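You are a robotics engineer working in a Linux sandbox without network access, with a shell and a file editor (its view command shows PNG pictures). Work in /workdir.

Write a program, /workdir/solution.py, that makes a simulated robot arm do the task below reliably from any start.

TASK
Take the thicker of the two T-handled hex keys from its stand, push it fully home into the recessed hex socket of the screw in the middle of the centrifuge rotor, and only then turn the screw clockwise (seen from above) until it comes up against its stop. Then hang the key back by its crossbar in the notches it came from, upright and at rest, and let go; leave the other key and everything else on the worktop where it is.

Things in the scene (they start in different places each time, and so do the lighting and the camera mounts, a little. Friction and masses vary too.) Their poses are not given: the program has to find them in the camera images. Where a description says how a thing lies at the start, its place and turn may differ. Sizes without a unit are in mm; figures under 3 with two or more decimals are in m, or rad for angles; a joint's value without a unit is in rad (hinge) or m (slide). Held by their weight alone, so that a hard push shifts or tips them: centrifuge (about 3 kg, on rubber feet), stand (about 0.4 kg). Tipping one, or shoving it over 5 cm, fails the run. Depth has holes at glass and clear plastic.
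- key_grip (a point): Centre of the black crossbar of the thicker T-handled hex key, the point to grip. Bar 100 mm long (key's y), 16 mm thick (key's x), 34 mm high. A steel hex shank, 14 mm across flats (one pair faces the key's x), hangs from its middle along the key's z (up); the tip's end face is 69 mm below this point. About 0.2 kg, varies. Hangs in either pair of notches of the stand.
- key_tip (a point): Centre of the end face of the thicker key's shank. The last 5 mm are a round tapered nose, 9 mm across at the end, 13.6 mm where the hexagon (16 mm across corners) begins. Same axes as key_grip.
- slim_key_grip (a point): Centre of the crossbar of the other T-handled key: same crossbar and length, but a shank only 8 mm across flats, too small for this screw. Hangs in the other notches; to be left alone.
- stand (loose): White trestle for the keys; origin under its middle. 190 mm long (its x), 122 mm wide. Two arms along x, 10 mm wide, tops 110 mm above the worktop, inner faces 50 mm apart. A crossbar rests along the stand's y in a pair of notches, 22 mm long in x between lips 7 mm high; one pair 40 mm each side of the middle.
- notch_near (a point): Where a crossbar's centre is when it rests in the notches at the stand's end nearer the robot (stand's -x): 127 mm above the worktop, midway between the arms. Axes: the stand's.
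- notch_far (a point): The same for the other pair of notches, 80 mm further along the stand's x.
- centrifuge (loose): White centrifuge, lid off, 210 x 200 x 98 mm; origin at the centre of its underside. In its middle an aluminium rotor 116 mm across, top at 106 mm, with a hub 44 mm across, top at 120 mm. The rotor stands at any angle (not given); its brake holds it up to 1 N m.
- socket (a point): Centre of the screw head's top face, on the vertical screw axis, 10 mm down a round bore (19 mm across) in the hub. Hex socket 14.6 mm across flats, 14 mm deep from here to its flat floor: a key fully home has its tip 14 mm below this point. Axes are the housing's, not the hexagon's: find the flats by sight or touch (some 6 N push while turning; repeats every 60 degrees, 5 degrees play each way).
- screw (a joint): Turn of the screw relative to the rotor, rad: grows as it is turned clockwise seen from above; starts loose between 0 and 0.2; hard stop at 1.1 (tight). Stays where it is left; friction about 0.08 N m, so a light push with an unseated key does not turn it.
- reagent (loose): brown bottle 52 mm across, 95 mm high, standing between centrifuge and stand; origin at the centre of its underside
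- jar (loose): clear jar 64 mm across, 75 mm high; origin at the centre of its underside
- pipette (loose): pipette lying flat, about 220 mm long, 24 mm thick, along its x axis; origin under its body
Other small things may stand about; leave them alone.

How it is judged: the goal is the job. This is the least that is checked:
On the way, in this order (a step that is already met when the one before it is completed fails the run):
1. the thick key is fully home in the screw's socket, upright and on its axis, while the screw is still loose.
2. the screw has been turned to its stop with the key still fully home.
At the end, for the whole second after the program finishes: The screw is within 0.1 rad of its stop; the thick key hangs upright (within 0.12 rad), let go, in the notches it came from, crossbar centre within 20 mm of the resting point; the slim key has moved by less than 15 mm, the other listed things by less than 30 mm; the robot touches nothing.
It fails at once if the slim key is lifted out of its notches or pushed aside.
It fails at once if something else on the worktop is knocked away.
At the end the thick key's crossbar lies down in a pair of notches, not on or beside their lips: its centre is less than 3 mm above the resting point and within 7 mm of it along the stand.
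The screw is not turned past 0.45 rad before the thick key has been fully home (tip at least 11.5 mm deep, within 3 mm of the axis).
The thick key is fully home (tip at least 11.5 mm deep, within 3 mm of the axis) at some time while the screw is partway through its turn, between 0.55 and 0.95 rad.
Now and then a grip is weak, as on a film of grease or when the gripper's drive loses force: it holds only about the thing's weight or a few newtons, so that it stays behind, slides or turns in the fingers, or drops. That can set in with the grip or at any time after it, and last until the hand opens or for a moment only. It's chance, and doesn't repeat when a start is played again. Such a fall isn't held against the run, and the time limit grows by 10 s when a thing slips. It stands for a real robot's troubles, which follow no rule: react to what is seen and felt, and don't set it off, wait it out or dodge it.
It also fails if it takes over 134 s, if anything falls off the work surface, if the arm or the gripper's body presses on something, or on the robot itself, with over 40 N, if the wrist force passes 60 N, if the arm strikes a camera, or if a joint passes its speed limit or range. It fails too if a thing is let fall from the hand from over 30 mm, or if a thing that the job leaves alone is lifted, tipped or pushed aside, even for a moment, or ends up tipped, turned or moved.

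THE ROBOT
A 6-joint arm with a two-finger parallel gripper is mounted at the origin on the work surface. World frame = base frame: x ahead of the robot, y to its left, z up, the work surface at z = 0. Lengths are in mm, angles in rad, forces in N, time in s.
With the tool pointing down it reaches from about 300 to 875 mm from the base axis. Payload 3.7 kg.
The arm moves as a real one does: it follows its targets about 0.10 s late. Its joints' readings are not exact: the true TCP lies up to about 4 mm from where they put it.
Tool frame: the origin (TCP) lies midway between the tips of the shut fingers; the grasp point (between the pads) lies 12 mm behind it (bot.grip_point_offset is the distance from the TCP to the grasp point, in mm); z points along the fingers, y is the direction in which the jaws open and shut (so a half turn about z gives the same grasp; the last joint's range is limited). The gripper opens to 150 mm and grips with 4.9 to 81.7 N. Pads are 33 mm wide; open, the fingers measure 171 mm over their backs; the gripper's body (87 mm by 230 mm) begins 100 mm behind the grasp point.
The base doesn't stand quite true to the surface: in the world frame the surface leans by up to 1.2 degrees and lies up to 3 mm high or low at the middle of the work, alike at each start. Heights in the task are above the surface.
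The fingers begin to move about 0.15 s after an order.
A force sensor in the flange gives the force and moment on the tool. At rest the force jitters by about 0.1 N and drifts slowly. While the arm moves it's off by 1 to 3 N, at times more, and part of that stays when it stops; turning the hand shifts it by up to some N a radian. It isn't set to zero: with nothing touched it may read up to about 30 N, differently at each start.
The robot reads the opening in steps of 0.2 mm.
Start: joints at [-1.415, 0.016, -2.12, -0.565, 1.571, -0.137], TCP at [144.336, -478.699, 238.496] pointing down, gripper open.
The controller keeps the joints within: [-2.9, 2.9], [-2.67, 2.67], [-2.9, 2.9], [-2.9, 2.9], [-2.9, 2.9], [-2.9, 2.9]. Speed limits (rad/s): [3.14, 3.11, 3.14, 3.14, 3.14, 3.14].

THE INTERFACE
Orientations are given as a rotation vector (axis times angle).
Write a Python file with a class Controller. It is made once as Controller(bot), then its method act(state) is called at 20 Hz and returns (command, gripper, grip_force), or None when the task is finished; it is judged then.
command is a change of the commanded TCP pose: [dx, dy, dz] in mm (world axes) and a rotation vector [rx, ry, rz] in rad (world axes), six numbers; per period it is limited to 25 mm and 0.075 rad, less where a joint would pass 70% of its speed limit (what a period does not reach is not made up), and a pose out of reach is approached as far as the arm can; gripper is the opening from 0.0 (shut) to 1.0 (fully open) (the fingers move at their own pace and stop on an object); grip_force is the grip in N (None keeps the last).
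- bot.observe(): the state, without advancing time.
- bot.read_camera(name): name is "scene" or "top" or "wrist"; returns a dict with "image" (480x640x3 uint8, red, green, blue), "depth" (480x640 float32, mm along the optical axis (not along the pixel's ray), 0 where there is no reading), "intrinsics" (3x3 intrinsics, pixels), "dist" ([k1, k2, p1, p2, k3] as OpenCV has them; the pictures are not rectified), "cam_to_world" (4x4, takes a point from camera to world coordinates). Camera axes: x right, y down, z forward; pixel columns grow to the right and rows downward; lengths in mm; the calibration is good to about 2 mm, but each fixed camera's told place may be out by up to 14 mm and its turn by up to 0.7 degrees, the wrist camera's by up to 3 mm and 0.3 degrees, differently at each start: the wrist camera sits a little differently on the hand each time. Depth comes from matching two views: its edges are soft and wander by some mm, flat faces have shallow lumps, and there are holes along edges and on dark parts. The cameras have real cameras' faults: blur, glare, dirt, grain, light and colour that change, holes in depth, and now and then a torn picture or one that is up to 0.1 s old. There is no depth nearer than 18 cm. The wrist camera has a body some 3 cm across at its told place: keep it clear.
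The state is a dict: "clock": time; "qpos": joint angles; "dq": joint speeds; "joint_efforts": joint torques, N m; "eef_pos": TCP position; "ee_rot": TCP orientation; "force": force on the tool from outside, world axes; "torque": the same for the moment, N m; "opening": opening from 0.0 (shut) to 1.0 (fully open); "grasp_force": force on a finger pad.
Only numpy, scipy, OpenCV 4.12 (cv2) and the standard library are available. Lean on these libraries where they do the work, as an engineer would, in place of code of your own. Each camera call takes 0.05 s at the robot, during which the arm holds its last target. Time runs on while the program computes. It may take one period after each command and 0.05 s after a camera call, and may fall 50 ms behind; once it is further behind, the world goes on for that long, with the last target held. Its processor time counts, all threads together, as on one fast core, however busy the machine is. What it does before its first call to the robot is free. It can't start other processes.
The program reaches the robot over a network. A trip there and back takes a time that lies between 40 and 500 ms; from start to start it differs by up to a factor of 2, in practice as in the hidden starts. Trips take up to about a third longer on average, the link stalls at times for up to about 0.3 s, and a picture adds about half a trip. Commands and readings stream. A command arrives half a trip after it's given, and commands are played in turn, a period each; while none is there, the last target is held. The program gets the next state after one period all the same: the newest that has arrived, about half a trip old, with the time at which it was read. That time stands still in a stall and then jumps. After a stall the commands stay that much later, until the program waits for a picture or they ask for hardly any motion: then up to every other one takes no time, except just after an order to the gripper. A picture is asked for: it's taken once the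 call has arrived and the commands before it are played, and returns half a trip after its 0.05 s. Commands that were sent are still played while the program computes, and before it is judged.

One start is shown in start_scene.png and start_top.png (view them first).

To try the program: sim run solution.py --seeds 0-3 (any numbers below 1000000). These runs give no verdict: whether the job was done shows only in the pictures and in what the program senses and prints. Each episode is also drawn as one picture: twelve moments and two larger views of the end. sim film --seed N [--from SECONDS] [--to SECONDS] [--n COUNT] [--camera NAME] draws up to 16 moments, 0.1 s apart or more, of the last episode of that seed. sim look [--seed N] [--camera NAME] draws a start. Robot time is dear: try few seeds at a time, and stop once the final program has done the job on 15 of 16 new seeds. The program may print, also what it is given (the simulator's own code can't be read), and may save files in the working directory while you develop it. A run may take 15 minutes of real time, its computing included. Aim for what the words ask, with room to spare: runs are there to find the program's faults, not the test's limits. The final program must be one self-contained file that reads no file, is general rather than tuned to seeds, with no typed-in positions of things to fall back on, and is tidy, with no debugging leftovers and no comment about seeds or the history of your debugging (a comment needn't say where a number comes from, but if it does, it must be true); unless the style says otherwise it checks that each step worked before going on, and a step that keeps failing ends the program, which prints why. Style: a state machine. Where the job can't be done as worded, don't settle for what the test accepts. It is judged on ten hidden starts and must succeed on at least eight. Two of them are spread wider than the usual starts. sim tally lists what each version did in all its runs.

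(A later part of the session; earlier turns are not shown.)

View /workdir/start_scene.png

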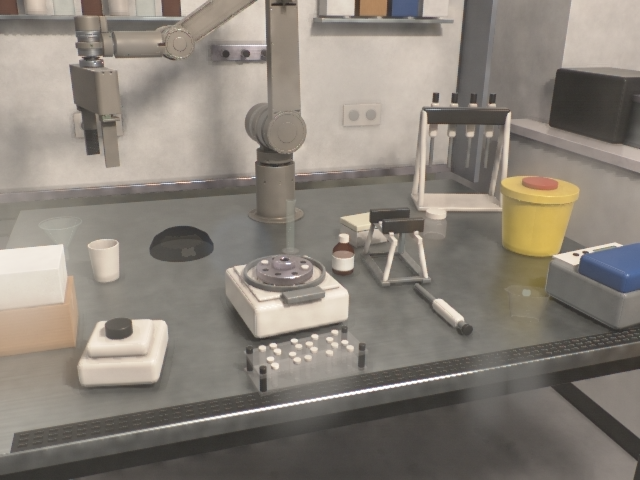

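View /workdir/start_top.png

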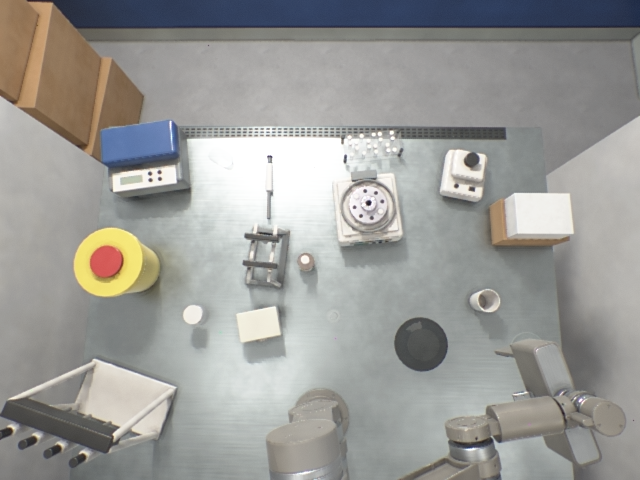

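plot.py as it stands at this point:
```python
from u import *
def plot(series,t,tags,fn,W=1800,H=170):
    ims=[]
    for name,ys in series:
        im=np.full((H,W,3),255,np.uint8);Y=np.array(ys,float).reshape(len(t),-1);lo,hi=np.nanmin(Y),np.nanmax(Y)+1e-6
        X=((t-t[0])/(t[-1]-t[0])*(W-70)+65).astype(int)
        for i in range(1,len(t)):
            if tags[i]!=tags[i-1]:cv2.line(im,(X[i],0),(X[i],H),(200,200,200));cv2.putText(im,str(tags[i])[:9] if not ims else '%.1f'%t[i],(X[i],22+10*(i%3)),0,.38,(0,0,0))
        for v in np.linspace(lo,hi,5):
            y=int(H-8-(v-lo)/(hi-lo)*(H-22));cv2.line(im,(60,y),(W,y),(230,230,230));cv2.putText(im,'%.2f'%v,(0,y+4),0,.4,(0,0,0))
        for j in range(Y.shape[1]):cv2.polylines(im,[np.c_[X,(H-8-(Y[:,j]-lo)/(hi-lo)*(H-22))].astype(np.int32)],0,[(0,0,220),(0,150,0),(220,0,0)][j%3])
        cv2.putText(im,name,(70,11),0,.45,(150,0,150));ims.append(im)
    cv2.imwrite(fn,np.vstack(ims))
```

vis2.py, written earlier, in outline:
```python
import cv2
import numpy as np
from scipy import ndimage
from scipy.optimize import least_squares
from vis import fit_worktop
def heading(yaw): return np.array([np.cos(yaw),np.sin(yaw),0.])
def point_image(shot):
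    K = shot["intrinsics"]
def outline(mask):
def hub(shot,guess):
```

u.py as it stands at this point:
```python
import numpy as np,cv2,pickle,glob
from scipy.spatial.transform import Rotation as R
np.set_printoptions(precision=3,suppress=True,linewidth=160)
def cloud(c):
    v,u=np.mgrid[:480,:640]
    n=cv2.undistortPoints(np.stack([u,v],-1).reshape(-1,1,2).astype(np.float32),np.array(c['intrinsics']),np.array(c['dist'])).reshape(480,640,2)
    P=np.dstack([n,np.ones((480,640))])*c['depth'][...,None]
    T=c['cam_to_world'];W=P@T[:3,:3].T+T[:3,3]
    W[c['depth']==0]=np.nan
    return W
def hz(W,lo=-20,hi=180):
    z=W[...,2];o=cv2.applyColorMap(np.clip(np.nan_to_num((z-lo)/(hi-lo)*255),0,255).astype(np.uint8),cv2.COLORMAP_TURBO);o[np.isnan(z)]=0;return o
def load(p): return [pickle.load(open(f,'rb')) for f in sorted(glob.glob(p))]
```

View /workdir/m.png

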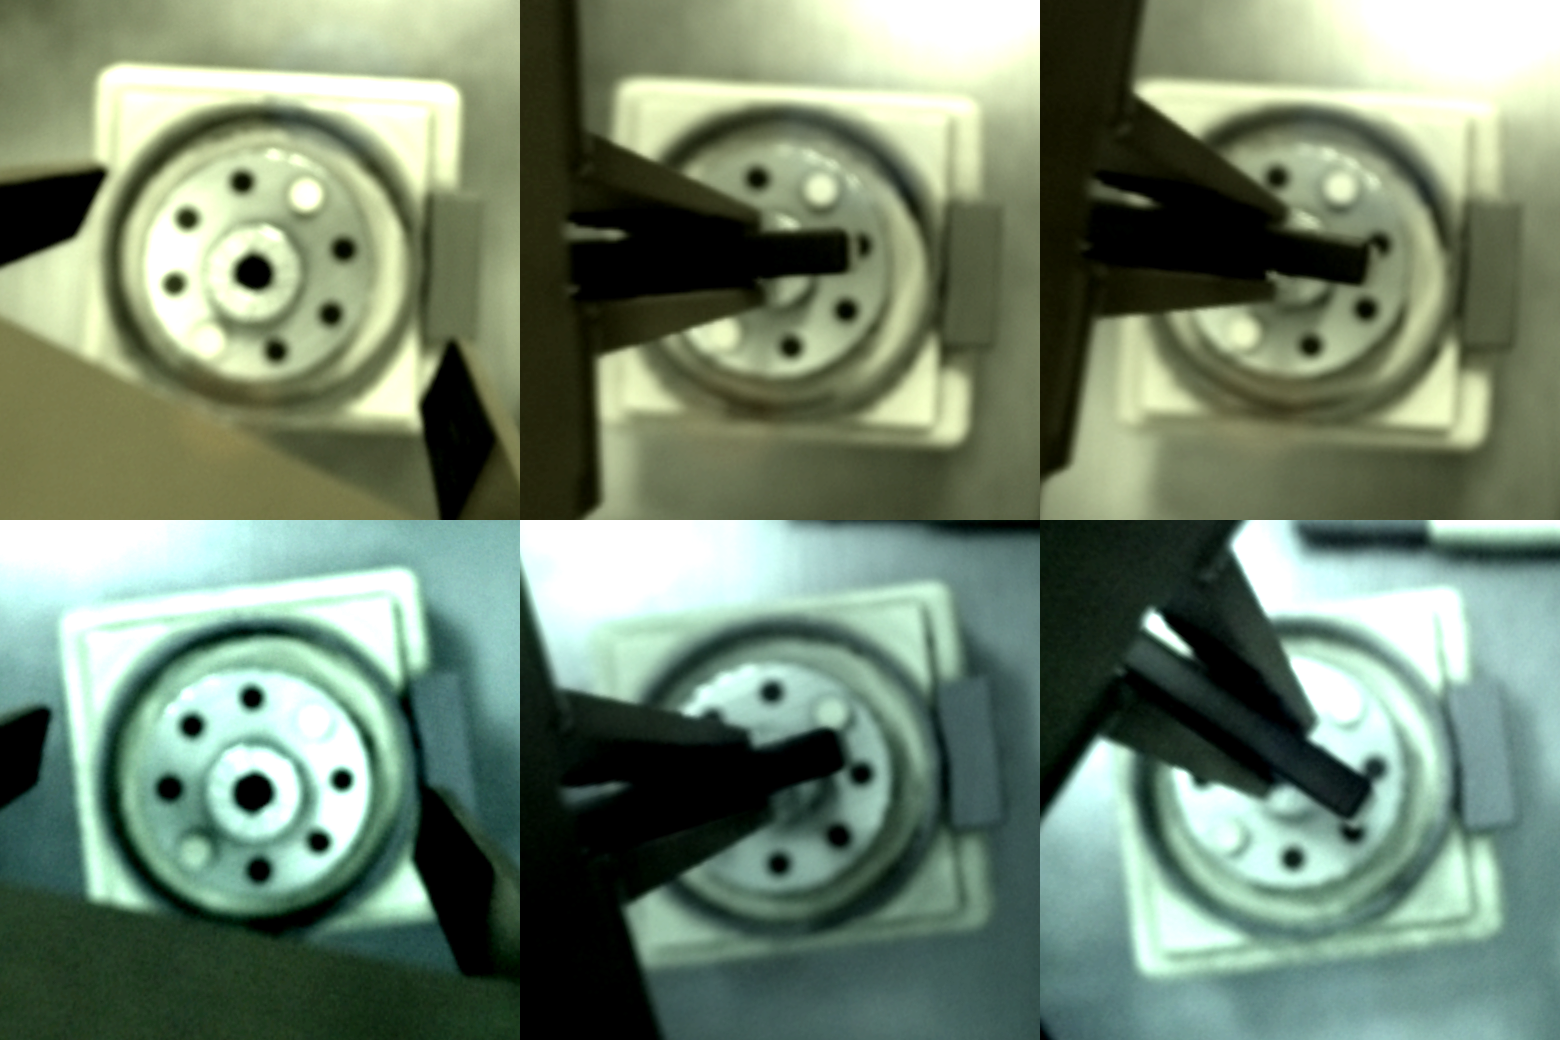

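```bash
cd /workdir; python3 -c "
from plot import *
from vis2 import *
out=[]
for j,(S,L,I) in enumerate(load('data/p1*')):
    L=L[60:330];g=lambda k:np.array([l[0][k] for l in L]);t=np.arange(len(L))/20
    yaw=np.array([np.arctan2(*R.from_rotvec(r).as_matrix()[1::-1,0]) for r in g('ee_rot')])
    F=g('force');T=g('torque')
    plot([('F',F-F[30]),('T',T-T[30]),('yaw',yaw)],t,['']*len(t),f'm{j}.png',H=150)
cv2.imwrite('m.png',np.vstack([cv2.imread(f'm{j}.png') for j in(0,1,2)]))
for (S,L,I),err in zip(load('data/p2*'),[(-2.32,-.85),(-1.385,1.81)]):
  for t,c,st in S:
    if t!='h':continue
    W=point_image(c);Q=(W-st['eef_pos'])@R.from_rotvec(st['ee_rot']).as_matrix();Q[...,0]-=err[0];Q[...,1]+=err[1]
    m=(abs(Q[...,1])<4)&(abs(Q[...,0])<42)&(Q[...,2]<0)&(Q[...,2]>-60)&(c['depth']>0);p=Q[m]
    k=np.polyfit(p[:,0],p[:,2],1);r=Q[...,2]-np.polyval(k,Q[...,0])
    top=(abs(r)<3)&(abs(Q[...,1])<14)&(Q[...,0]>25)&(Q[...,0]<70)
    e=[Q[top[:,u],u,0].max() for u in range(640) if top[:,u].any()]
    print(len(p),k,np.std(p[:,2]-np.polyval(k,p[:,0])),p[:,0].min(),np.median(e),Q[top][:,1].mean())
"
```

View /workdir/m.png

```text
795 [  0.006 -28.963] 0.6171345852836823 -36.448287837311206 49.844976757085306 -0.21556307217705595
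837 [  0.005 -28.974] 0.6079133428563852 -36.186955172061005 49.79662293264025 -0.2510349993788386
707 [  0.006 -28.987] 0.637338096235659 -35.98887261969738 49.750409410259856 -0.1332698651197423
834 [  0.012 -28.663] 1.0251932092659517 -35.94198228295827 48.05921941270467 0.013131319358176338
741 [  0.009 -28.621] 0.84092560708366 -35.87220618206592 48.009769235997766 0.036289436021707366
745 [  0.008 -28.651] 0.8236893363017637 -35.988599080732484 47.44986934223404 0.1545175209444421
```

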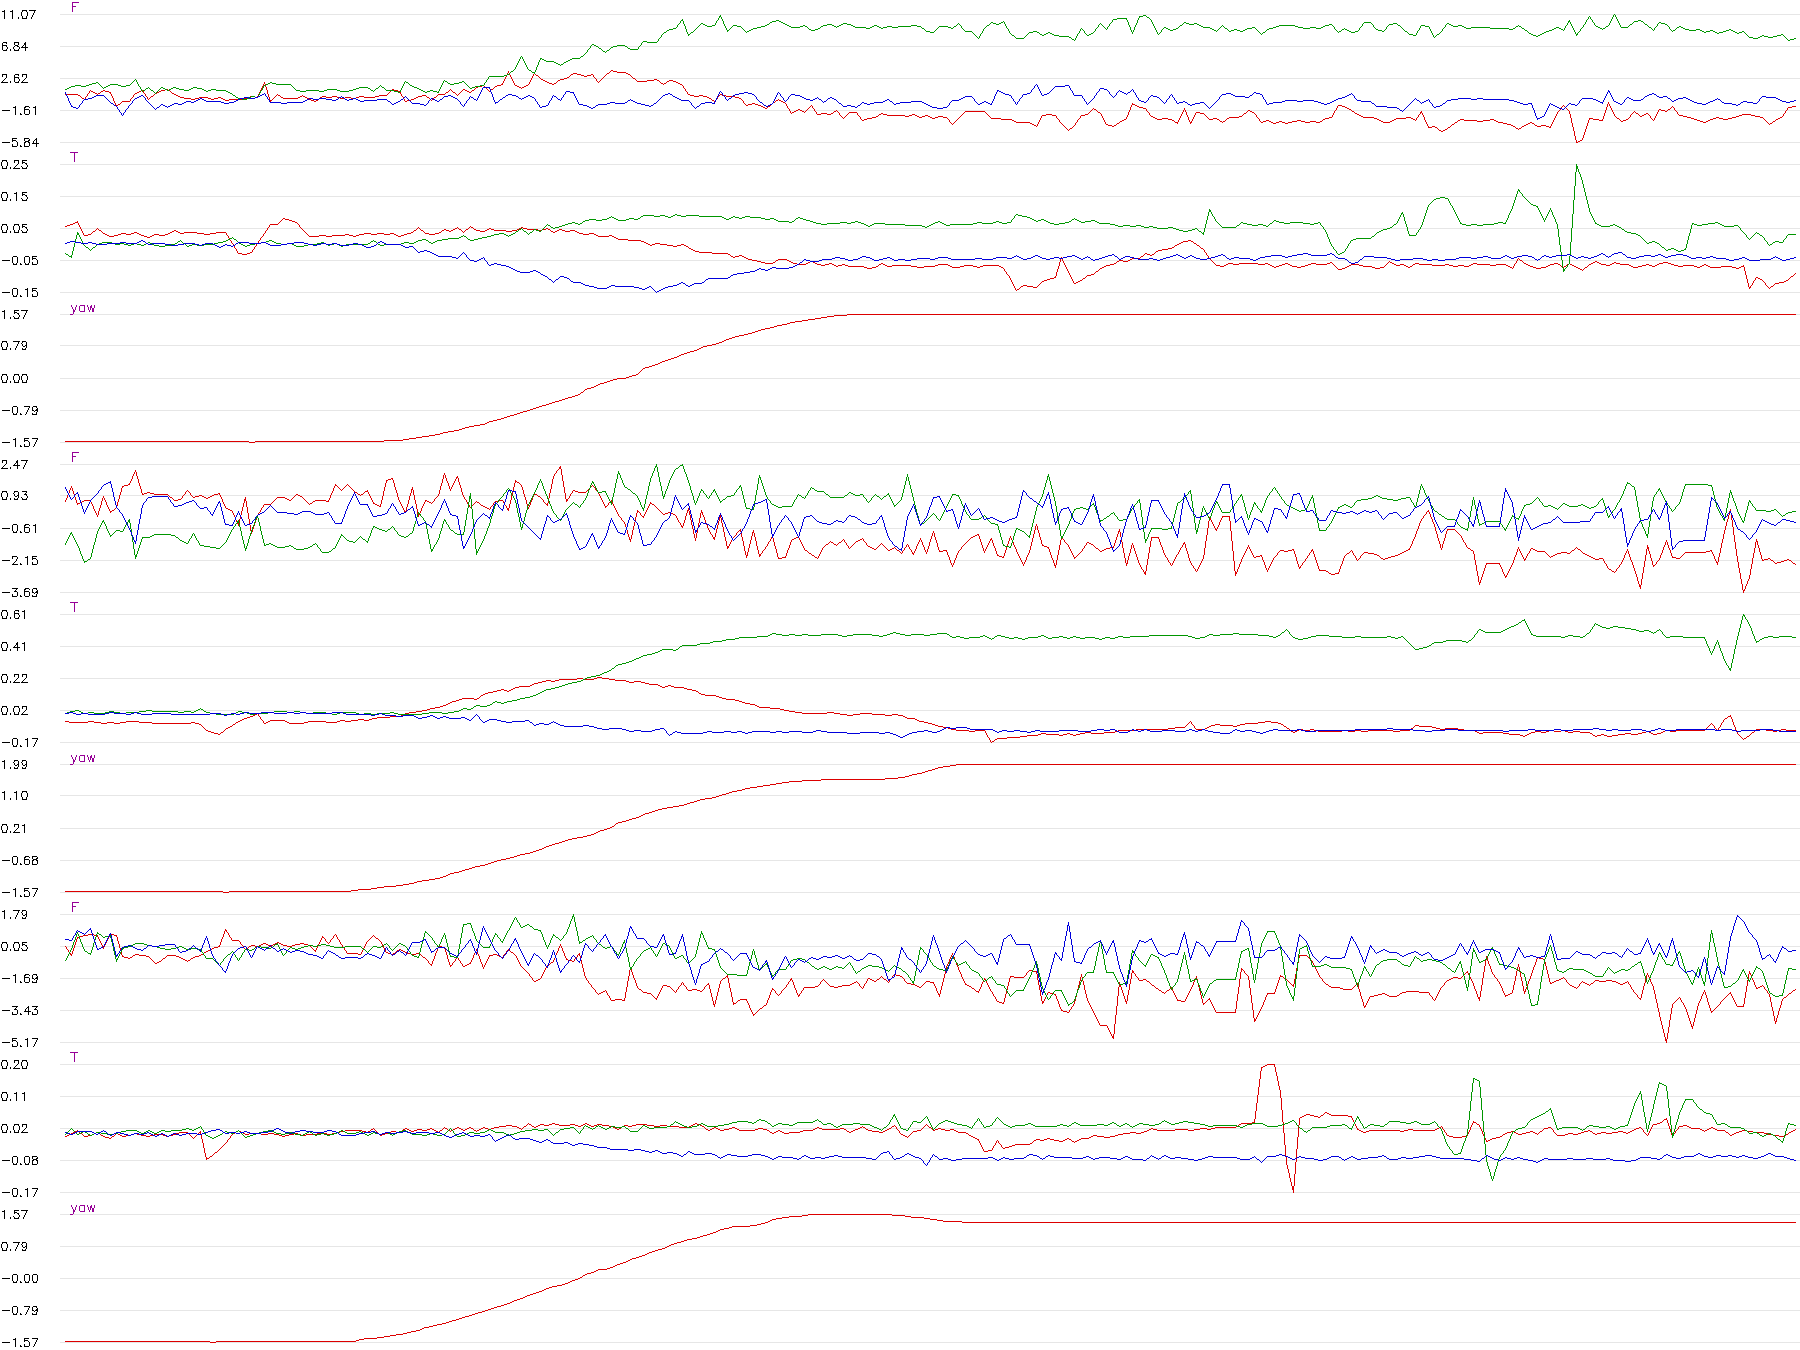

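```bash
cd /workdir; cat > solution.py <<'E'
"""Tighten the centrifuge's rotor screw with the thick T-handled hex key, then hang the key back.

The top camera finds the centrifuge and the stand roughly, the wrist camera's depth finds the
socket and the key finely, and the socket's flats, its floor and the screw's stop are found by touch.

Units are mm, rad, N, N m and s. Work is done in the bench frame, which is the world frame turned
so that z is square to the worktop. A pose is [x, y, z, yaw, pitch] of the hand frame (origin at the
grasp point, x towards the wrist camera, z up the fingers) or, while the key is held, of the key
(origin at the crossbar's centre, x along the crossbar, z up the shank).
"""
from collections import Counter, deque
from enum import Enum, auto

import cv2
import numpy as np
from scipy import ndimage
from scipy.optimize import least_squares
from scipy.spatial.transform import Rotation

PERIOD = 0.05
X, Y, Z, YAW, PITCH = range(5)

# The things, as the task describes them.
BAR_LENGTH, BAR_THICKNESS, BAR_HEIGHT = 100.0, 16.0, 34.0
KEY_LENGTH = 69.0           # crossbar's centre to the tip
NOTCH_OFFSET = 40.0         # stand's middle to a pair of notches
NOTCH_HEIGHT = 127.0        # a resting crossbar's centre
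HUB_HEIGHT, HUB_RADIUS = 120.0, 22.0
ROTOR_HEIGHT, ROTOR_RADIUS = 106.0, 58.0
BORE_DEPTH, SOCKET_DEPTH, NOSE_LENGTH = 10.0, 14.0, 5.0
SCREW_TRAVEL = (0.9, 1.1)   # least and most turn from loose to the stop
HEX_PLAY = np.radians(5)

# The robot.
FULL_OPENING = 150.0
TIP_LEVER = 0.295           # m from the force sensor to the held key's tip
MAX_DELAY = 0.9             # from giving a command to reading its effect

# How the job is done.
GRIP_FORCE = 45.0
GRIP_RAISE = 3.0            # gripping a little high keeps the crossbar in the wrist camera's depth range
CLEAR_OPENING = 46.0        # clears the crossbar but not the neighbouring key's
TRAVEL_HEIGHT = 195.0       # of the empty hand
CARRY_HEIGHT = 230.0        # of the held key
SLIDE_ROOM = 28.0           # the key cannot hang lower than this in the fingers without falling out
SEARCH_PUSH, HOLD_PUSH = 6.0, 4.0
HOME_DEPTH = 12.7
STOP_TORQUE = 0.06          # rise over the running friction that marks the stop
MAX_TRIES = 4


class StepFailed(Exception):
    """A step did not work; `resume` is the state that tries it again."""

    def __init__(self, reason, resume):
        super().__init__(reason)
        self.resume = resume


class NotSeen(Exception):
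    """A picture does not show what was looked for."""


class KeyLost(Exception):
    """The key is no longer between the fingers."""


# ---------------------------------------------------------------- geometry

def transform(rotation=None, translation=(0, 0, 0)):
    matrix = np.eye(4)
    if rotation is not None:
        matrix[:3, :3] = rotation.as_matrix()
    matrix[:3, 3] = translation
    return matrix


def apply(matrix, points):
    return points @ matrix[:3, :3].T + matrix[:3, 3]


def make_pose(position, yaw, pitch=0.0):
    return np.array([*position, yaw, pitch], float)


def to_matrix(pose):
    return transform(Rotation.from_euler("ZY", pose[3:]), pose[:3])


def to_pose(matrix, near_yaw=0.0):
    yaw, pitch, _ = Rotation.from_matrix(matrix[:3, :3]).as_euler("ZYX")
    return make_pose(matrix[:3, 3], near_yaw + wrap(yaw - near_yaw), pitch)


def in_frame(pose, points):
    return apply(np.linalg.inv(to_matrix(pose)), points)


def shifted(pose, x=0.0, y=0.0, z=0.0):
    """The pose moved along its own level x and y axes and straight up."""
    return pose + make_pose(Rotation.from_euler("z", pose[YAW]).apply([x, y, z]), 0)


def at_height(pose, z):
    return shifted(pose, z=z - pose[Z])


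def wrap(angle, span=2 * np.pi):
    return (angle + span / 2) % span - span / 2


def turn_up_to(normal):
    return Rotation.align_vectors([normal], [[0, 0, 1]])[0]


# ---------------------------------------------------------------- vision

def camera_points(shot, fill=0):
    """Camera-frame point of every pixel (NaN without depth), with holes filled `fill` pixels deep."""
    depth = np.where(shot["depth"] > 0, shot["depth"], np.nan)
    if fill:
        gap, nearest = ndimage.distance_transform_edt(np.isnan(depth), return_indices=True)
        depth = np.where(gap <= fill, depth[tuple(nearest)], np.nan)
    rows, cols = np.indices(depth.shape, np.float32)
    pixels = np.dstack([cols, rows]).reshape(-1, 1, 2)
    rays = cv2.undistortPoints(pixels, np.asarray(shot["intrinsics"]), np.asarray(shot["dist"], float))
    return np.dstack([rays.reshape(*depth.shape, 2) * depth[..., None], depth])


def fit_worktop(points):
    """Coefficients (a, b, c) of the worktop z = a x + b y + c."""
    near = points[np.abs(points[..., Z]) < 45][::11]
    if len(near) < 300:
        raise NotSeen("the worktop is not in the picture")
    design = np.column_stack([near[:, :2], np.ones(len(near))])
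    plane = np.array([0.0, 0.0, np.median(near[:, Z])])
    for band in (20, 10, 6, 4):
        keep = np.abs(design @ plane - near[:, Z]) < band
        plane = np.linalg.lstsq(design[keep], near[keep, Z], rcond=None)[0]
    return plane


def heights(points, plane):
    return points[..., Z] - points[..., :2] @ plane[:2] - plane[2]


class HeightMap:
    """Heights over the worktop within the arm's reach, for rough template matching."""

    CELL = 4.0
    CORNER, SIZE = np.array([150.0, -600.0]), np.array([750.0, 1200.0])

    def __init__(self, points):
        shape = (self.SIZE / self.CELL).astype(int)
        cells = np.rint((points[..., :2] - self.CORNER) / self.CELL)
        inside = np.all((cells >= 0) & (cells < shape), axis=-1)
        points, cells = points[inside], cells[inside].astype(int)
        self.grid = np.full(shape, np.nan, np.float32)
        np.fmax.at(self.grid, tuple(cells.T), heights(points, fit_worktop(points)))

    def between(self, low, high):
        """Votes: 1 where the height is in the range, -1 where it is not, 0 where it is unknown."""
        return np.where(np.isnan(self.grid), 0, np.where((self.grid > low) & (self.grid < high), 1, -1))

    def match(self, layers):
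        """Best score (at most 1) and its place for a template given as (votes, mask) pairs."""
        score = np.mean([cv2.filter2D(votes.astype(np.float32), -1, mask / mask.sum(),
                                      borderType=cv2.BORDER_CONSTANT) for votes, mask in layers], axis=0)
        best = np.unravel_index(score.argmax(), score.shape)
        return score[best], self.CORNER + self.CELL * np.array(best)

    def find_rotor(self):
        radius = np.hypot(*np.mgrid[-24:25, -24:25]) * self.CELL
        score, place = self.match([(self.between(110, 130), radius < HUB_RADIUS - 2),
                                   (self.between(99, 115), (radius > 28) & (radius < ROTOR_RADIUS - 4)),
                                   (self.between(70, 104), (radius > 64) & (radius < 95))])
        if score < 0.45:
            raise NotSeen("the top camera shows no centrifuge")
        return place

    def find_stand(self):
        """Place and yaw of the stand, known by two crossbars with empty space about them."""
        u, v = np.mgrid[-24:25, -24:25] * self.CELL
        tall, empty = self.between(118, 165), np.where(self.grid > 80, -1, 1)
        found = []
        for yaw in np.radians(np.arange(-90, 90, 6)):
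            x, y = np.abs(u * np.cos(yaw) + v * np.sin(yaw)), np.abs(v * np.cos(yaw) - u * np.sin(yaw))
            bars = (np.abs(x - NOTCH_OFFSET) < 7) & (y < 48)
            gaps = (x < 70) & (np.abs(x - NOTCH_OFFSET) > 18) & ((y < 14) | (np.abs(y - 58) < 10))
            found.append((*self.match([(tall, bars), (empty, gaps)]), yaw))
        score, place, yaw = max(found, key=lambda candidate: candidate[0])
        if score < 0.6:
            raise NotSeen("the top camera shows no stand with two keys")
        return place, yaw


def measure_hub(points, guess):
    """Centre of the hub's top face, from concentric circles fitted to the hub's and the rotor's rims."""
    height = heights(points, fit_worktop(points))
    face = (np.linalg.norm(points[..., :2] - guess, axis=-1) < 60) & (np.abs(height - HUB_HEIGHT) < 5)
    if face.sum() < 300:
        raise NotSeen("the wrist camera shows no hub")
    centre = np.median(points[face], axis=0)
    distance = np.linalg.norm(points[..., :2] - centre[:2], axis=-1)
    rims = []
    for top, radius in ((HUB_HEIGHT, HUB_RADIUS), (ROTOR_HEIGHT, ROTOR_RADIUS)):
        disc = (distance < radius + 8) & (height > top - 3) & (height < HUB_HEIGHT + 5)
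        contours, _ = cv2.findContours(disc.astype(np.uint8), cv2.RETR_EXTERNAL, cv2.CHAIN_APPROX_NONE)
        cols, rows = np.vstack(contours)[:, 0].T
        rims.append(points[rows, cols, :2])

    def misfit(guessed):
        return np.concatenate([np.linalg.norm(rim - guessed[:2], axis=1) - radius
                               for rim, radius in zip(rims, guessed[2:])])

    fit = least_squares(misfit, [*centre[:2], HUB_RADIUS, ROTOR_RADIUS - 1], loss="cauchy", f_scale=0.8)
    if np.mean(np.abs(fit.fun) < 1.2) < 0.4:
        raise NotSeen("the rotor's outline is not round")
    return np.array([*fit.x[:2], centre[Z]])


def bar_profile(points):
    """Side view of a crossbar that lies along x: its pitch, and its top and two ends along its own axes."""
    strip = points[np.abs(points[:, Y]) < 4][:, [X, Z]]
    middle = strip[np.abs(strip[:, 0]) < 36]
    if len(middle) < 120:
        raise NotSeen("no crossbar where one should be")
    line = least_squares(lambda k: np.polyval(k, middle[:, 0]) - middle[:, 1],
                         [0.0, np.median(middle[:, 1])], loss="cauchy").x
    pitch = -np.arctan(line[0])
    along, up = (strip @ [[np.cos(pitch), np.sin(pitch)], [-np.sin(pitch), np.cos(pitch)]]).T
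    top = line[1] * np.cos(pitch)
    face = np.sort(along[np.abs(up - top) < 3])
    if len(face) < 120:
        raise NotSeen("the crossbar's top is not flat")
    return pitch, top, face[4], face[-5]


def bar_pose(pitch, top, along):
    centre = Rotation.from_euler("y", pitch).apply([along, 0, top - BAR_HEIGHT / 2])
    return make_pose(centre, 0, pitch)


def measure_bar(points, guess):
    """Pose of a key that stands free, roughly at `guess`."""
    x, y, z = np.moveaxis(in_frame(guess, points), -1, 0)
    labels, count = ndimage.label(ndimage.binary_opening(
        (np.abs(x) < 85) & (np.abs(y) < 38) & (z > 0) & (z < 34), iterations=2))
    sizes = np.bincount(labels.ravel())
    bar = points[(labels > 0) & (sizes[labels] > 150)]
    if len(bar) < 500:
        raise NotSeen("no crossbar where one should be")
    upper = bar[bar[:, Z] > np.median(bar[:, Z]) - 4]
    dx, dy, *centre = cv2.fitLine(upper[:, :2].astype(np.float32), cv2.DIST_L2, 0, 0.01, 0.01).ravel()
    axis = make_pose([*centre, guess[Z]], guess[YAW] + wrap(np.arctan2(dy, dx) - guess[YAW], np.pi))
    pitch, top, back, front = bar_profile(in_frame(axis, bar))
    if abs(front - back - BAR_LENGTH + 3) > 6:
        raise NotSeen("the crossbar is not wholly in view")
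    return to_pose(to_matrix(axis) @ to_matrix(bar_pose(pitch, top, (back + front) / 2)), guess[YAW])


def measure_held_bar(points):
    """Pose of the key in the hand frame. Only the crossbar's end on the camera's side is in view."""
    seen_half_length = BAR_LENGTH / 2 - 1.7     # the depth picture rounds off the ends
    near = points[(np.abs(points[..., X]) < 85) & (np.abs(points[..., Z] - 12) < 32)]
    pitch, top, _, front = bar_profile(near)
    return bar_pose(pitch, top, front - seen_half_length)


def shank_width(points, eye, key):
    """Width of a hanging key's shank, from the share of the sight lines just past it that it stops."""
    points, eye = in_frame(key, points), in_frame(key, eye)
    crossing = eye + (points - eye) * (eye[Y] / (eye[Y] - points[..., Y]))[..., None]
    half_window = 15
    window = (np.abs(crossing[..., X]) < half_window) & (np.abs(crossing[..., Z] + 51) < 9)
    if window.sum() < 50:
        raise NotSeen("a key's shank is hidden")
    return 2 * half_window * np.mean(np.abs(points[window][:, Y]) < 13)


# ---------------------------------------------------------------- the robot

class Arm:
    """The commanded pose, the gripper and the force sensor. Motions are generators of commands."""

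    def __init__(self, state, grasp_offset):
        self.state = state
        self.hand_in_tool = transform(Rotation.from_euler("x", np.pi), (0, 0, -grasp_offset))
        self.bench = np.eye(4)
        self.held = np.zeros(5)
        self.holding = False
        self.target = self.tool()
        self.pose = self.describe(self.target, 0.0)
        self.opening = FULL_OPENING
        self.bias = np.zeros((3, 6))
        self.history = deque([state], maxlen=400)

    def update(self, state):
        if state["clock"] > self.state["clock"]:
            self.history.append(state)
        self.state = state

    def tool(self, state=None):
        state = state or self.state
        return transform(Rotation.from_rotvec(state["ee_rot"]), state["eef_pos"])

    def describe(self, tool, near_yaw):
        return to_pose(np.linalg.inv(self.bench) @ tool @ self.hand_in_tool @ to_matrix(self.held), near_yaw)

    def actual(self):
        return self.describe(self.tool(), self.pose[YAW])

    def gap(self):
        return self.state["opening"] * FULL_OPENING

    def level(self, normal):
        self.bench = transform(turn_up_to(normal))
        self.pose = self.describe(self.target, self.pose[YAW])

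    def hold(self, key_in_hand):
        """From now on poses are the key's, or the hand's again for None. The arm stays where it is."""
        self.holding = key_in_hand is not None
        self.held = key_in_hand if self.holding else np.zeros(5)
        self.pose = self.describe(self.target, self.pose[YAW])

    # Force sensing

    @staticmethod
    def raw_wrench(state):
        return np.concatenate([state["force"], state["torque"]])

    def bias_terms(self, state):
        return np.array([1.0, *self.tool(state)[:2, 0]])

    def learn_bias(self, since):
        """Fit how the idle sensor's reading depends on the hand's yaw, from a turn in free air."""
        states = [state for state in self.history if state["clock"] >= since]
        self.bias = np.linalg.lstsq(np.array([self.bias_terms(state) for state in states]),
                                    np.array([self.raw_wrench(state) for state in states]), rcond=None)[0]

    def wrench(self, samples=2):
        states = [self.history[-1 - i] for i in range(min(samples, len(self.history)))]
        return np.mean([self.raw_wrench(state) - self.bias_terms(state) @ self.bias for state in states], axis=0)

    def tare(self):
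        self.bias[0] += self.wrench(3)

    def push(self):
        return self.wrench()[2]

    def side_force(self):
        """Level force on the key's tip, from the moment, which is far less noisy than the force."""
        moment = self.wrench()[3:]
        return np.array([-moment[1], moment[0]]) / TIP_LEVER

    def twist(self):
        """Moment about the fingers' axis that resists a clockwise turn."""
        return -self.wrench(3)[3:] @ self.tool()[:3, 2]

    # Motion

    def step(self, pose, wobble=0.0):
        if self.holding and self.gap() < BAR_THICKNESS - 5:
            raise KeyLost
        target = self.bench @ to_matrix(pose + wobble) @ np.linalg.inv(self.hand_in_tool @ to_matrix(self.held))
        turn = Rotation.from_matrix(target[:3, :3] @ self.target[:3, :3].T).as_rotvec()
        command = np.concatenate([target[:3, 3] - self.target[:3, 3], turn])
        self.pose, self.target = pose.copy(), target
        yield command

    def wait(self, seconds):
        for _ in range(round(seconds / PERIOD)):
            yield from self.step(self.pose)

    def wait_for(self, condition, timeout):
        end = self.state["clock"] + timeout
        while not condition() and self.state["clock"] < end:
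            yield from self.step(self.pose)
        return condition()

    def move(self, goal, speed=320.0, acceleration=700.0, turn_rate=1.6):
        start = self.pose
        distance, angle = np.linalg.norm((goal - start)[:3]), np.linalg.norm((goal - start)[3:])
        duration = max(1.5 * distance / speed, np.sqrt(6 * distance / acceleration),
                       1.3 * angle / turn_rate + 0.3 * (angle > 0.005), 1.5 * angle / 1.4)
        for share in np.linspace(0, 1, int(duration / PERIOD) + 3)[1:]:
            yield from self.step(start + (goal - start) * share ** 2 * (3 - 2 * share))

    def arrive(self, goal, **limits):
        """Move in free air, come to rest, and make up whatever the arm fell short by."""
        for _ in range(2):
            yield from self.move(goal, **limits)
            yield from self.wait(0.3)
            yield from self.wait_for(lambda: self.shortfall() < 2 and np.abs(self.state["dq"]).max() < 0.01, 1.5)
            if self.shortfall() < 0.7:
                return
            self.target = self.tool()
            self.pose = self.actual()

    def shortfall(self):
        """How far the arm is from its command, with a turn counted at the end of a 100 mm lever."""
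        return np.linalg.norm((self.pose - self.actual()) * [1, 1, 1, 100, 100])

    def feel(self, push, sink=None, turn=0.0, wobble=0.0):
        """One period of compliant motion, giving way to side forces on the key.

        It moves down at `sink` mm/s until `push` is felt, or regulates the push if `sink` is None, and
        turns at `turn` rad/s. The command never runs far ahead of the readings, should the link stall.
        """
        spare = push - self.push()
        rate = np.zeros(5)
        rate[:2] = np.clip(0.12 * self.side_force(), -1.5, 1.5)
        rate[Z] = -sink if sink is not None and spare > push / 2 else -0.13 * spare
        rate[YAW] = turn
        lead = (self.pose - self.actual()) * np.sign(rate)
        if lead[Z] > abs(rate[Z]) * 0.7 + 1 + push / 6:
            rate[Z] = 0
        if lead[YAW] > abs(turn) * 0.7:
            rate[YAW] = 0
        yield from self.step(self.pose + rate * PERIOD, wobble)

    def set_fingers(self, opening):
        self.opening = opening
        return (yield from self.wait_for(lambda: abs(self.gap() - opening) < 3, 3.0))

    def close_on(self, width):
        """Shut the fingers; True if they stop firmly at the expected width."""
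        self.opening = 0.0
        yield from self.wait_for(lambda: self.state["grasp_force"] > 0.8 * GRIP_FORCE or self.gap() < 2, 2.0)
        return self.grips(width)

    def grips(self, width=BAR_THICKNESS):
        return abs(self.gap() - width) < 1.5 and self.state["grasp_force"] > 0.4 * GRIP_FORCE


class WristCamera:
    """Depth pictures as points, with a correction for how the camera really sits on the hand."""

    def __init__(self, bot, arm):
        self.bot, self.arm = bot, arm
        self.told_mount = None
        self.correction = np.eye(4)
        self.hand = np.eye(4)

    def shoot(self):
        """Points in the hand frame, once the arm is still. `hand` is then that frame in the world."""
        yield from self.arm.wait(0.3)
        shot = self.bot.read_camera("wrist")
        if self.told_mount is None:
            self.told_mount = np.linalg.inv(self.arm.tool() @ self.arm.hand_in_tool) @ shot["cam_to_world"]
        self.hand = shot["cam_to_world"] @ np.linalg.inv(self.told_mount)
        points = apply(self.correction @ self.told_mount, camera_points(shot, fill=5))
        yield from self.arm.wait(PERIOD)
        return points

    def to_bench(self, points):
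        return apply(np.linalg.inv(self.arm.bench) @ self.hand, points)

    def eye(self):
        """The camera's place in the hand frame."""
        return (self.correction @ self.told_mount)[:3, 3]

    def calibrate(self, views, hub_guess):
        """Correct the mount from two (hand, points) views of the hub, half a turn apart.

        What turns with the hand is the camera's error; what stays is real. Returns the worktop's
        normal and the hub's centre in the world frame.
        """
        normals = np.array([[*-fit_worktop(apply(hand, points))[:2], 1] for hand, points in views])
        hand = views[0][0]
        lean = hand[:3, :3].T @ (normals[0] - normals[1]) / 2
        untilt = transform(turn_up_to(lean + [0, 0, 1]).inv())
        hubs = np.array([measure_hub(apply(hand @ untilt, points), hub_guess) for hand, points in views])
        offset = hand[:3, :3].T @ (hubs[0] - hubs[1]) / 2
        if np.linalg.norm(offset) > 8:
            raise NotSeen("the two views of the hub disagree")
        self.correction = transform(translation=-offset) @ untilt @ self.correction
        return normals.mean(axis=0), hubs.mean(axis=0)


# ---------------------------------------------------------------- the job

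class State(Enum):
    SURVEY = auto()
    LOCATE_SOCKET = auto()
    CHOOSE_KEY = auto()
    GRASP = auto()
    LIFT = auto()
    CARRY_TO_SOCKET = auto()
    ENTER_BORE = auto()
    FIND_FLATS = auto()
    PUSH_HOME = auto()
    TIGHTEN = auto()
    WITHDRAW = auto()
    REGRIP_IN_SOCKET = auto()
    CARRY_TO_STAND = auto()
    HANG = auto()
    CHECK_HUNG = auto()
    FIND_LOST_KEY = auto()
    DONE = auto()


class Controller:
    """The state machine. Each state is the generator method of its name, which returns the next state."""

    def __init__(self, bot):
        self.bot = bot
        self.arm = self.camera = self.commands = None
        self.state = State.SURVEY
        self.failures = Counter()
        self.rotor_guess = self.stand_guess = None
        self.socket = None          # centre of the screw head's top face
        self.rest = None            # the thick key's pose in its notches
        self.loose_yaw = None       # the key's yaw when it went home
        self.tight = False

    def act(self, state):
        if self.commands is None:
            self.arm = Arm(state, self.bot.grip_point_offset)
            self.camera = WristCamera(self.bot, self.arm)
            self.commands = self.run()
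        self.arm.update(state)
        command = next(self.commands, None)
        if command is None:
            return None
        return command, self.arm.opening / FULL_OPENING, GRIP_FORCE

    def run(self):
        while self.state is not State.DONE:
            try:
                self.state = yield from getattr(self, self.state.name.lower())()
                continue
            except StepFailed as failure:
                reason, resume = str(failure), failure.resume
            except NotSeen as failure:
                reason, resume = str(failure), self.state
            except KeyLost:
                reason, resume = "the key left the fingers", State.FIND_LOST_KEY
                self.arm.hold(None)
            self.failures[self.state] += 1
            if self.failures[self.state] >= MAX_TRIES:
                print(f"Giving up, {self.state.name} keeps failing: {reason}.")
                return
            print(f"{self.state.name}: {reason}; going on with {resume.name}.")
            self.state = resume
        print("Done: the screw is at its stop and the key hangs in its notches.")

    # Helpers

    def look(self):
        return self.camera.to_bench((yield from self.camera.shoot()))

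    def look_at_bar(self, guess):
        """Measure a free-standing key with the camera straight above it."""
        eye = self.camera.eye()
        yield from self.arm.move(shifted(make_pose(guess[:3], guess[YAW]), -eye[X], -eye[Y], 58))
        return measure_bar((yield from self.look()), guess)

    def look_in_hand(self):
        """Measure the key in the hand and steer by that. Returns how far it has slipped since last seen."""
        for _ in range(2):
            try:
                held = measure_held_bar((yield from self.camera.shoot()))
            except NotSeen:
                continue
            slip = np.linalg.norm((held - self.arm.held) * [1, 1, 1, 0, KEY_LENGTH])
            self.arm.hold(held)
            return slip
        return np.inf

    def take(self, key):
        """Close on a measured key from above; True if the grip is sound."""
        grip = shifted(key, z=GRIP_RAISE)
        self.arm.opening = CLEAR_OPENING
        yield from self.arm.move(shifted(grip, z=45))
        yield from self.arm.set_fingers(CLEAR_OPENING)
        yield from self.arm.move(grip, speed=120)
        yield from self.arm.wait(0.2)
        if not (yield from self.arm.close_on(BAR_THICKNESS)):
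            return False
        self.arm.hold(make_pose([0, 0, -GRIP_RAISE], 0))
        return True

    def let_go(self):
        self.arm.hold(None)
        yield from self.arm.set_fingers(CLEAR_OPENING)
        yield from self.arm.move(shifted(self.arm.pose, z=55), speed=150)

    def depth(self):
        """How far the key's tip is below the screw head's top."""
        return self.socket[Z] + KEY_LENGTH - self.arm.actual()[Z]

    def ordered_depth(self):
        return self.socket[Z] + KEY_LENGTH - self.arm.pose[Z]

    def over_socket(self, depth, yaw):
        return make_pose(self.socket + [0, 0, KEY_LENGTH - depth], yaw)

    def entry_yaw(self):
        """A yaw that leaves the last joint room both to search and to tighten."""
        return np.arctan2(self.socket[Y], self.socket[X]) + 0.3

    def require_grip(self):
        if not self.arm.grips():
            raise StepFailed("the grip has gone weak", State.REGRIP_IN_SOCKET)

    def unload(self):
        """Ease off until the key only rests where it is."""
        for _ in range(round(1.0 / PERIOD)):
            yield from self.arm.feel(2.0)

    # States

    def survey(self):
        shot = self.bot.read_camera("top")
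        yield from self.arm.wait(PERIOD)
        bench = HeightMap(apply(shot["cam_to_world"], camera_points(shot)))
        self.rotor_guess = bench.find_rotor()
        place, yaw = bench.find_stand()
        self.stand_guess = make_pose([*place, NOTCH_HEIGHT], yaw + np.pi / 2)
        return State.LOCATE_SOCKET

    def locate_socket(self):
        """View the hub at two opposite yaws, which also calibrates the camera and the force sensor."""
        arm = self.arm
        bearing = np.arctan2(self.rotor_guess[Y], self.rotor_guess[X])
        view = make_pose([*self.rotor_guess, 172 + 15 * self.failures[self.state]], bearing - np.pi / 2)
        yield from arm.move(at_height(view, TRAVEL_HEIGHT + 20))
        yield from arm.arrive(view)
        points = yield from self.camera.shoot()
        views, start = [(self.camera.hand, points)], arm.state["clock"]
        yield from arm.move(make_pose(view[:3], view[YAW] + np.pi))
        points = yield from self.camera.shoot()
        views.append((self.camera.hand, points))
        arm.learn_bias(start)
        normal, hub = self.camera.calibrate(views, self.rotor_guess)
        arm.level(normal)
        self.socket = apply(np.linalg.inv(arm.bench), hub) - [0, 0, BORE_DEPTH]
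        return State.CHOOSE_KEY

    def choose_key(self):
        """Look at both shanks from beyond one end of the stand and pick the thick one."""
        tries = self.failures[self.state]
        side = (1 if np.hypot(*self.stand_guess[:2]) > 540 else -1) * (-1) ** tries
        view = shifted(self.stand_guess, -self.camera.eye()[X], side * (170 - 15 * tries))
        yield from self.arm.move(at_height(self.arm.pose, TRAVEL_HEIGHT))
        yield from self.arm.arrive(at_height(view, TRAVEL_HEIGHT))
        points = yield from self.look()
        keys = [measure_bar(points, shifted(self.stand_guess, y=y)) for y in (-NOTCH_OFFSET, NOTCH_OFFSET)]
        widths = [shank_width(points, self.camera.to_bench(self.camera.eye()), key) for key in keys]
        if not (min(widths) > 4 and 12 < max(widths) < 22 and np.ptp(widths) > 3.5):
            raise NotSeen(f"the shanks look {widths[0]:.0f} and {widths[1]:.0f} mm wide")
        self.rest = keys[np.argmax(widths)]
        self.rest[PITCH] = 0.0
        return State.GRASP

    def grasp(self):
        key = yield from self.look_at_bar(self.rest)
        if self.hangs(key):
            self.rest = make_pose(key[:3], key[YAW])
        if not (yield from self.take(key)):
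            yield from self.let_go()
            raise StepFailed("the fingers did not close firmly on the crossbar", State.GRASP)
        return State.LIFT

    def hangs(self, key):
        error = in_frame(self.rest, key[:3])
        return abs(error[X]) < 12 and abs(error[Y]) < 5 and abs(error[Z]) < 2 and abs(key[PITCH]) < 0.05

    def lift(self):
        """Raise the key a little and see that it came along before it leaves the stand."""
        start, rise = self.arm.pose, 16.0
        yield from self.arm.move(shifted(start, z=rise), acceleration=250)
        slip = yield from self.look_in_hand()
        if slip > 3 or not self.arm.grips():
            fallen = np.clip(start[Z] + rise - self.arm.pose[Z], 0, rise) if np.isfinite(slip) else rise
            yield from self.arm.move(shifted(self.arm.pose, z=fallen - rise), speed=30)
            yield from self.let_go()
            raise StepFailed("the key slipped in the fingers", State.GRASP)
        return State.CARRY_TO_STAND if self.tight else State.CARRY_TO_SOCKET

    def carry(self, goal):
        """Take the key up, across and down to a goal that is clear even if the key slides on the way."""
        yield from self.arm.move(at_height(self.arm.pose, CARRY_HEIGHT), acceleration=500)
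        yield from self.arm.move(at_height(goal, CARRY_HEIGHT), acceleration=500)
        yield from self.arm.move(goal, acceleration=500)

    def carry_to_socket(self):
        yield from self.carry(self.over_socket(-BORE_DEPTH - SLIDE_ROOM, self.entry_yaw()))
        return State.ENTER_BORE

    def enter_bore(self):
        """Lower the key until its hexagon lands on the screw head, or goes straight in."""
        arm = self.arm
        if np.isinf((yield from self.look_in_hand())):
            raise NotSeen("the crossbar cannot be seen in the hand")
        arm.tare()
        yield from arm.move(self.over_socket(-BORE_DEPTH - 1, self.entry_yaw()), acceleration=400)
        while arm.push() < SEARCH_PUSH - 2 and self.depth() < NOSE_LENGTH + 2.5:
            yield from arm.feel(SEARCH_PUSH, sink=6.0 if self.ordered_depth() < NOSE_LENGTH - 1 else 1.5)
        if self.depth() < NOSE_LENGTH - 2:
            yield from arm.move(at_height(arm.pose, self.over_socket(-BORE_DEPTH - 15, 0)[Z]), speed=30)
            raise StepFailed("the key's nose missed the socket", State.ENTER_BORE)
        return State.PUSH_HOME if self.depth() >= NOSE_LENGTH + 2.5 else State.FIND_FLATS

    def find_flats(self):
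        """Push lightly and turn anticlockwise, rubbing to and fro across the axis, until the key drops."""
        arm = self.arm
        yield from arm.wait(0.3)
        ledge, first_yaw, direction = self.depth(), arm.pose[YAW], 1
        if first_yaw > self.entry_yaw() + 0.6:
            direction = -1
        for tick in range(round(18 / PERIOD)):
            self.require_grip()
            drop = self.depth() - ledge
            if drop > 1.0:
                return State.PUSH_HOME
            ledge += 0.02 * drop
            if direction * (arm.pose[YAW] - first_yaw) > 1.25:
                first_yaw, direction = arm.pose[YAW], -direction
            yield from arm.feel(SEARCH_PUSH, turn=0.0 if drop > 0.35 else 0.17 * direction, wobble=rub(tick))
        raise StepFailed("the hexagon did not drop in", State.REGRIP_IN_SOCKET)

    def push_home(self):
        """Push down until the floor is felt, then see that it is the key, not just the hand, that is deep."""
        arm = self.arm
        for tick in range(round(8 / PERIOD)):
            self.require_grip()
            if (self.depth() > HOME_DEPTH and arm.push() > SEARCH_PUSH - 1) or self.depth() > SOCKET_DEPTH + 2:
                break
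            yield from arm.feel(SEARCH_PUSH + 2, sink=4.0 if self.ordered_depth() < SOCKET_DEPTH - 1 else 1.5)
        if (yield from self.look_in_hand()) > 2:
            raise StepFailed("the key slid in the fingers", State.REGRIP_IN_SOCKET)
        if self.depth() < HOME_DEPTH:
            raise StepFailed("the key stuck short of the socket's floor", State.FIND_FLATS)
        if self.loose_yaw is None:
            self.loose_yaw = arm.actual()[YAW]
        return State.TIGHTEN

    def tighten(self):
        """Turn clockwise, slowly where the stop may come, until the moment rises over the friction."""
        arm = self.arm
        earliest, latest = SCREW_TRAVEL[0] - 0.1, SCREW_TRAVEL[1] + 2 * HEX_PLAY + 0.15
        running = deque(maxlen=40)
        while True:
            self.require_grip()
            turned = self.loose_yaw - arm.actual()[YAW]
            running.append(arm.twist())
            if turned > earliest and arm.twist() > np.median(running) + STOP_TORQUE:
                break
            if turned > latest:
                raise StepFailed("no stop was felt", State.REGRIP_IN_SOCKET)
            if abs(self.depth() - SOCKET_DEPTH) > 2:
                raise StepFailed("the key did not stay home", State.REGRIP_IN_SOCKET)
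            yield from arm.feel(HOLD_PUSH, turn=-0.35 if self.loose_yaw - arm.pose[YAW] < earliest else -0.08)
        stop_yaw = arm.actual()[YAW]
        self.tight = True
        while arm.pose[YAW] < stop_yaw + HEX_PLAY:
            yield from arm.feel(2.0, turn=0.15)
        return State.WITHDRAW

    def withdraw(self):
        """Draw the key slowly out of the socket, seeing half-way that it comes along."""
        arm = self.arm
        yield from self.draw_to(NOSE_LENGTH + 2)
        if (yield from self.look_in_hand()) > 2 or not arm.grips():
            raise StepFailed("the key stayed behind", State.REGRIP_IN_SOCKET)
        yield from self.draw_to(2.0)
        yield from arm.move(shifted(arm.pose, z=BORE_DEPTH + 6), acceleration=150)
        return State.CARRY_TO_STAND

    def draw_to(self, depth):
        arm = self.arm
        end = arm.state["clock"] + 8
        while self.ordered_depth() > depth:
            if arm.state["clock"] > end:
                raise StepFailed("the key is stuck in the socket", State.REGRIP_IN_SOCKET)
            yield from arm.feel(0.0, sink=None) if arm.push() < -10 else arm.step(shifted(arm.pose, z=5 * PERIOD))

    def regrip_in_socket(self):
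        """Let the key stand in the socket and take a fresh grip."""
        arm = self.arm
        guess = self.over_socket(SOCKET_DEPTH - 4, arm.pose[YAW])
        if arm.holding:
            yield from self.unload()
            yield from self.let_go()
        key = yield from self.look_at_bar(guess)
        if not (yield from self.take(key)):
            yield from self.let_go()
            raise StepFailed("the fingers did not close firmly on the crossbar", State.REGRIP_IN_SOCKET)
        yield from self.look_in_hand()
        yield from arm.move(self.over_socket(self.depth(), arm.pose[YAW]), speed=10)
        if self.tight:
            return State.WITHDRAW
        return State.PUSH_HOME if self.depth() > NOSE_LENGTH + 2.5 else State.FIND_FLATS

    def carry_to_stand(self):
        yield from self.carry(shifted(self.rest, z=SLIDE_ROOM + 4))
        return State.HANG

    def hang(self):
        """Lower the crossbar into its notches by touch and let go."""
        arm = self.arm
        yield from self.look_in_hand()
        arm.tare()
        aside = (0.0, 3.0, -3.0, 6.0)[self.failures[self.state]]
        yield from arm.move(shifted(self.rest, y=aside, z=10), acceleration=300)
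        while arm.push() < 3.5 and arm.actual()[Z] > self.rest[Z] - 2:
            yield from arm.feel(7.0, sink=5.0 if arm.pose[Z] > self.rest[Z] + 1 else 1.5)
        if arm.actual()[Z] > self.rest[Z] + 3:
            yield from arm.move(shifted(arm.pose, z=12), speed=40)
            raise StepFailed("the crossbar landed beside its notches", State.HANG)
        yield from self.let_go()
        return State.CHECK_HUNG

    def check_hung(self):
        key = yield from self.look_at_bar(self.rest)
        if not self.hangs(key):
            raise StepFailed("the key does not hang in its notches", State.GRASP)
        return State.DONE if self.tight else State.GRASP

    def find_lost_key(self):
        yield from self.arm.wait(1)
        yield from self.look()
        return State.DONE


def rub(tick):
    """A small stroke to and fro through the axis, in a direction that keeps changing."""
    time = tick * PERIOD
    stroke = 0.8 * np.sin(2 * np.pi * 2.0 * time)
    return make_pose([stroke * np.cos(4.0 * time), stroke * np.sin(4.0 * time), 0], 0)
E
cat > devtail.py <<'E'

import pickle,time,sys
np.set_printoptions(precision=2,suppress=True,linewidth=200)
def _spy(name):
    f=globals()[name]
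    def g(*a,**k):
        r=f(*a,**k);_out.append(f'{name[8:] if name[0]=="m" else name}={np.round(r,3 if "held" in name else 2)}');return r
    globals()[name]=g
_out=[]
for _n in('measure_hub','measure_bar','measure_held_bar','shank_width'):_spy(_n)
class _Bot:
    def __init__(s,b):s.b=b;s.grip_point_offset=b.grip_point_offset;s.shots=[]
    def read_camera(s,n):
        c=s.b.read_camera(n);s.shots.append((s.c.state.name,n,{**c,'depth':c['depth'].astype('f2')},s.c.arm.state['clock']));return c
    def observe(s):return s.b.observe()
_C=Controller
class Controller(_C):
    def __init__(s,bot):
        b=_Bot(bot);b.c=s;super().__init__(b);s.log=[];s.last=None;s.id=time.time_ns()%10**11;s.weak=False;s.mem={}
    def save(s):
        pickle.dump(dict(log=s.log,shots=s.bot.shots,bench=s.arm.bench,corr=s.camera.correction,mount=s.camera.told_mount,socket=s.socket,rest=s.rest,stand=s.stand_guess),open(f'data/r_{s.id}.pkl','wb'))
    def act(s,st):
        try:r=super().act(st)
        except Exception:
            import traceback;print(traceback.format_exc());r=None
        a=s.arm
        if s.state!=s.last or r is None:
            if _out:print('      ',*_out);_out.clear()
            print(f"{st['clock']:.1f} {s.state.name}",*([f'depth {s.depth():.1f} off {(a.actual()[:2]-s.socket[:2])} yaw {a.actual()[3]:.2f}'] if s.state.name in('FIND_FLATS','PUSH_HOME','TIGHTEN','WITHDRAW') else []));s.last=s.state
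        w=a.holding and not a.grips()
        if w!=s.weak:print(f"   {st['clock']:.1f} weak={w} gap {a.gap():.1f} gf {st['grasp_force']:.1f}");s.weak=w
        s.log.append(dict(t=st['clock'],state=s.state.name,pose=a.pose,act=a.actual(),w=a.wrench(1),side=a.side_force(),twist=a.twist(),gap=a.gap(),gf=st['grasp_force'],q=st['qpos']))
        if r is None:print('id',s.id);s.save()
        elif st['clock']>130 and not s.mem.get('saved'):s.mem['saved']=1;print('id',s.id);s.save()
        if r is not None and 'FAULT' in globals():r=FAULT(s,st,r)
        return r
E
cat > go.sh <<'E'
cat solution.py devtail.py $2 > dev.py; sim run dev.py --seeds $1 | grep -v drawn
E
cat > pl.py <<'E'
from plot import *;import sys
d=pickle.load(open(f'data/r_{sys.argv[1]}.pkl','rb'));t0,t1=map(float,sys.argv[2:4])
L=[l for l in d['log'] if t0<=l['t']<=t1];g=lambda k:np.array([l[k] for l in L]);t=g('t');tags=list(g('state'));s=d['socket']
plot([('F',np.clip(g('w')[:,:3],-25,25)),('side',np.clip(g('side'),-12,12)),('twist',g('twist')),('depth',np.clip(s[2]+69-np.c_[g('pose')[:,2],g('act')[:,2]],-2,50)),('xy',np.clip(g('act')[:,:2]-s[:2],-3,3)),('yaw',np.c_[g('pose')[:,3],g('act')[:,3]]),('gap gf',np.clip(np.c_[g('gap'),g('gf')],0,50))],t,tags,sys.argv[4] if len(sys.argv)>4 else 'm.png',W=1500,H=140)
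E
python3 - <<'E'
from u import *;import solution as S,time
for (Sh,L,I) in load('data/p1*')+load('data/p2*'):
    for t,c,st in Sh:
        if t not in('s0','s-130','s130','s'):continue
        t0=time.time();P=S.apply(c['cam_to_world'],S.camera_points(c,5));t1=time.time();g=S.make_pose([*I[1],129],I[2]+np.pi/2)
        try:
            ks=[S.measure_bar(P,S.shifted(g,y=y)) for y in(-40,40)]
            print(t,*ks,np.array([S.shank_width(P,c['cam_to_world'][:3,3],k) for k in ks]) if t!='s0' else '',round(t1-t0,2),round(time.time()-t1,2))
        except S.NotSeen as e:print(t,e)
for d in load('data/s0*'):
    t0=time.time();h=S.HeightMap(S.apply(d['top']['cam_to_world'],S.camera_points(d['top'])));print(h.find_rotor(),h.find_stand(),time.time()-t0)
E
```

```text
s0 [610.65  200.784 125.859   1.59    0.007] [532.655 202.033 126.819   1.581   0.008]  0.08 0.05
s-130 [608.905 200.48  124.943   1.582   0.013] [529.645 203.997 125.999   1.58    0.01 ] [16.854 11.134] 0.05 0.07
s130 [613.27  200.603 126.577   1.581   0.009] [534.303 201.724 127.558   1.577   0.012] [16.176 11.809] 0.05 0.07
s0 [446.584 257.246 125.394   2.037   0.007] [377.445 221.44  126.062   2.043   0.005]  0.05 0.03
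s-130 [445.263 256.024 124.83    2.037   0.011] [375.19  220.086 125.627   2.041   0.004] [ 9.512 23.919] 0.05 0.07
s130 [448.163 259.222 125.685   2.042   0.006] [378.007 222.929 126.363   2.042   0.008] [ 8.372 15.342] 0.05 0.07
s0 [586.411 285.056 125.169   1.399   0.012] [508.731 295.28  126.224   1.398   0.013]  0.05 0.04
s-130 [584.64  284.647 124.377   1.384   0.017] [506.526 295.054 125.406   1.393   0.017] [14.749  9.259] 0.05 0.07
s130 [588.034 284.454 126.117   1.397   0.014] [509.747 294.134 127.017   1.402   0.011] [15.122  7.991] 0.05 0.07
s [445.057 256.624 124.529   2.046   0.002] [374.4   220.698 125.297   2.04    0.004] [ 8.889 14.694] 0.05 0.07
s [608.732 200.271 124.652   1.578   0.013] [529.393 202.603 125.751   1.579   0.008] [15.685  8.926] 0.05 0.07
[ 502. -104.] (array([566., 224.]), np.float64(0.0)) 0.2907545566558838
[ 534. -260.] (array([422., 248.]), np.float64(0.4188790204786391)) 0.323944091796875
[ 526. -304.] (array([550., 284.]), np.float64(-0.20943951023931956)) 0.29461002349853516
[ 526. -296.] (array([638., 224.]), np.float64(-0.3141592653589793)) 0.29408884048461914
[ 438. -108.] (array([586., 280.]), np.float64(-0.3141592653589793)) 0.30944371223449707
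[602. -52.] (array([494., 320.]), np.float64(-0.4188790204786391)) 0.3500199317932129
[ 446. -272.] (array([430., 360.]), np.float64(0.0)) 0.38192033767700195
[ 638. -172.] (array([478., 236.]), np.float64(0.0)) 0.39075779914855957
```

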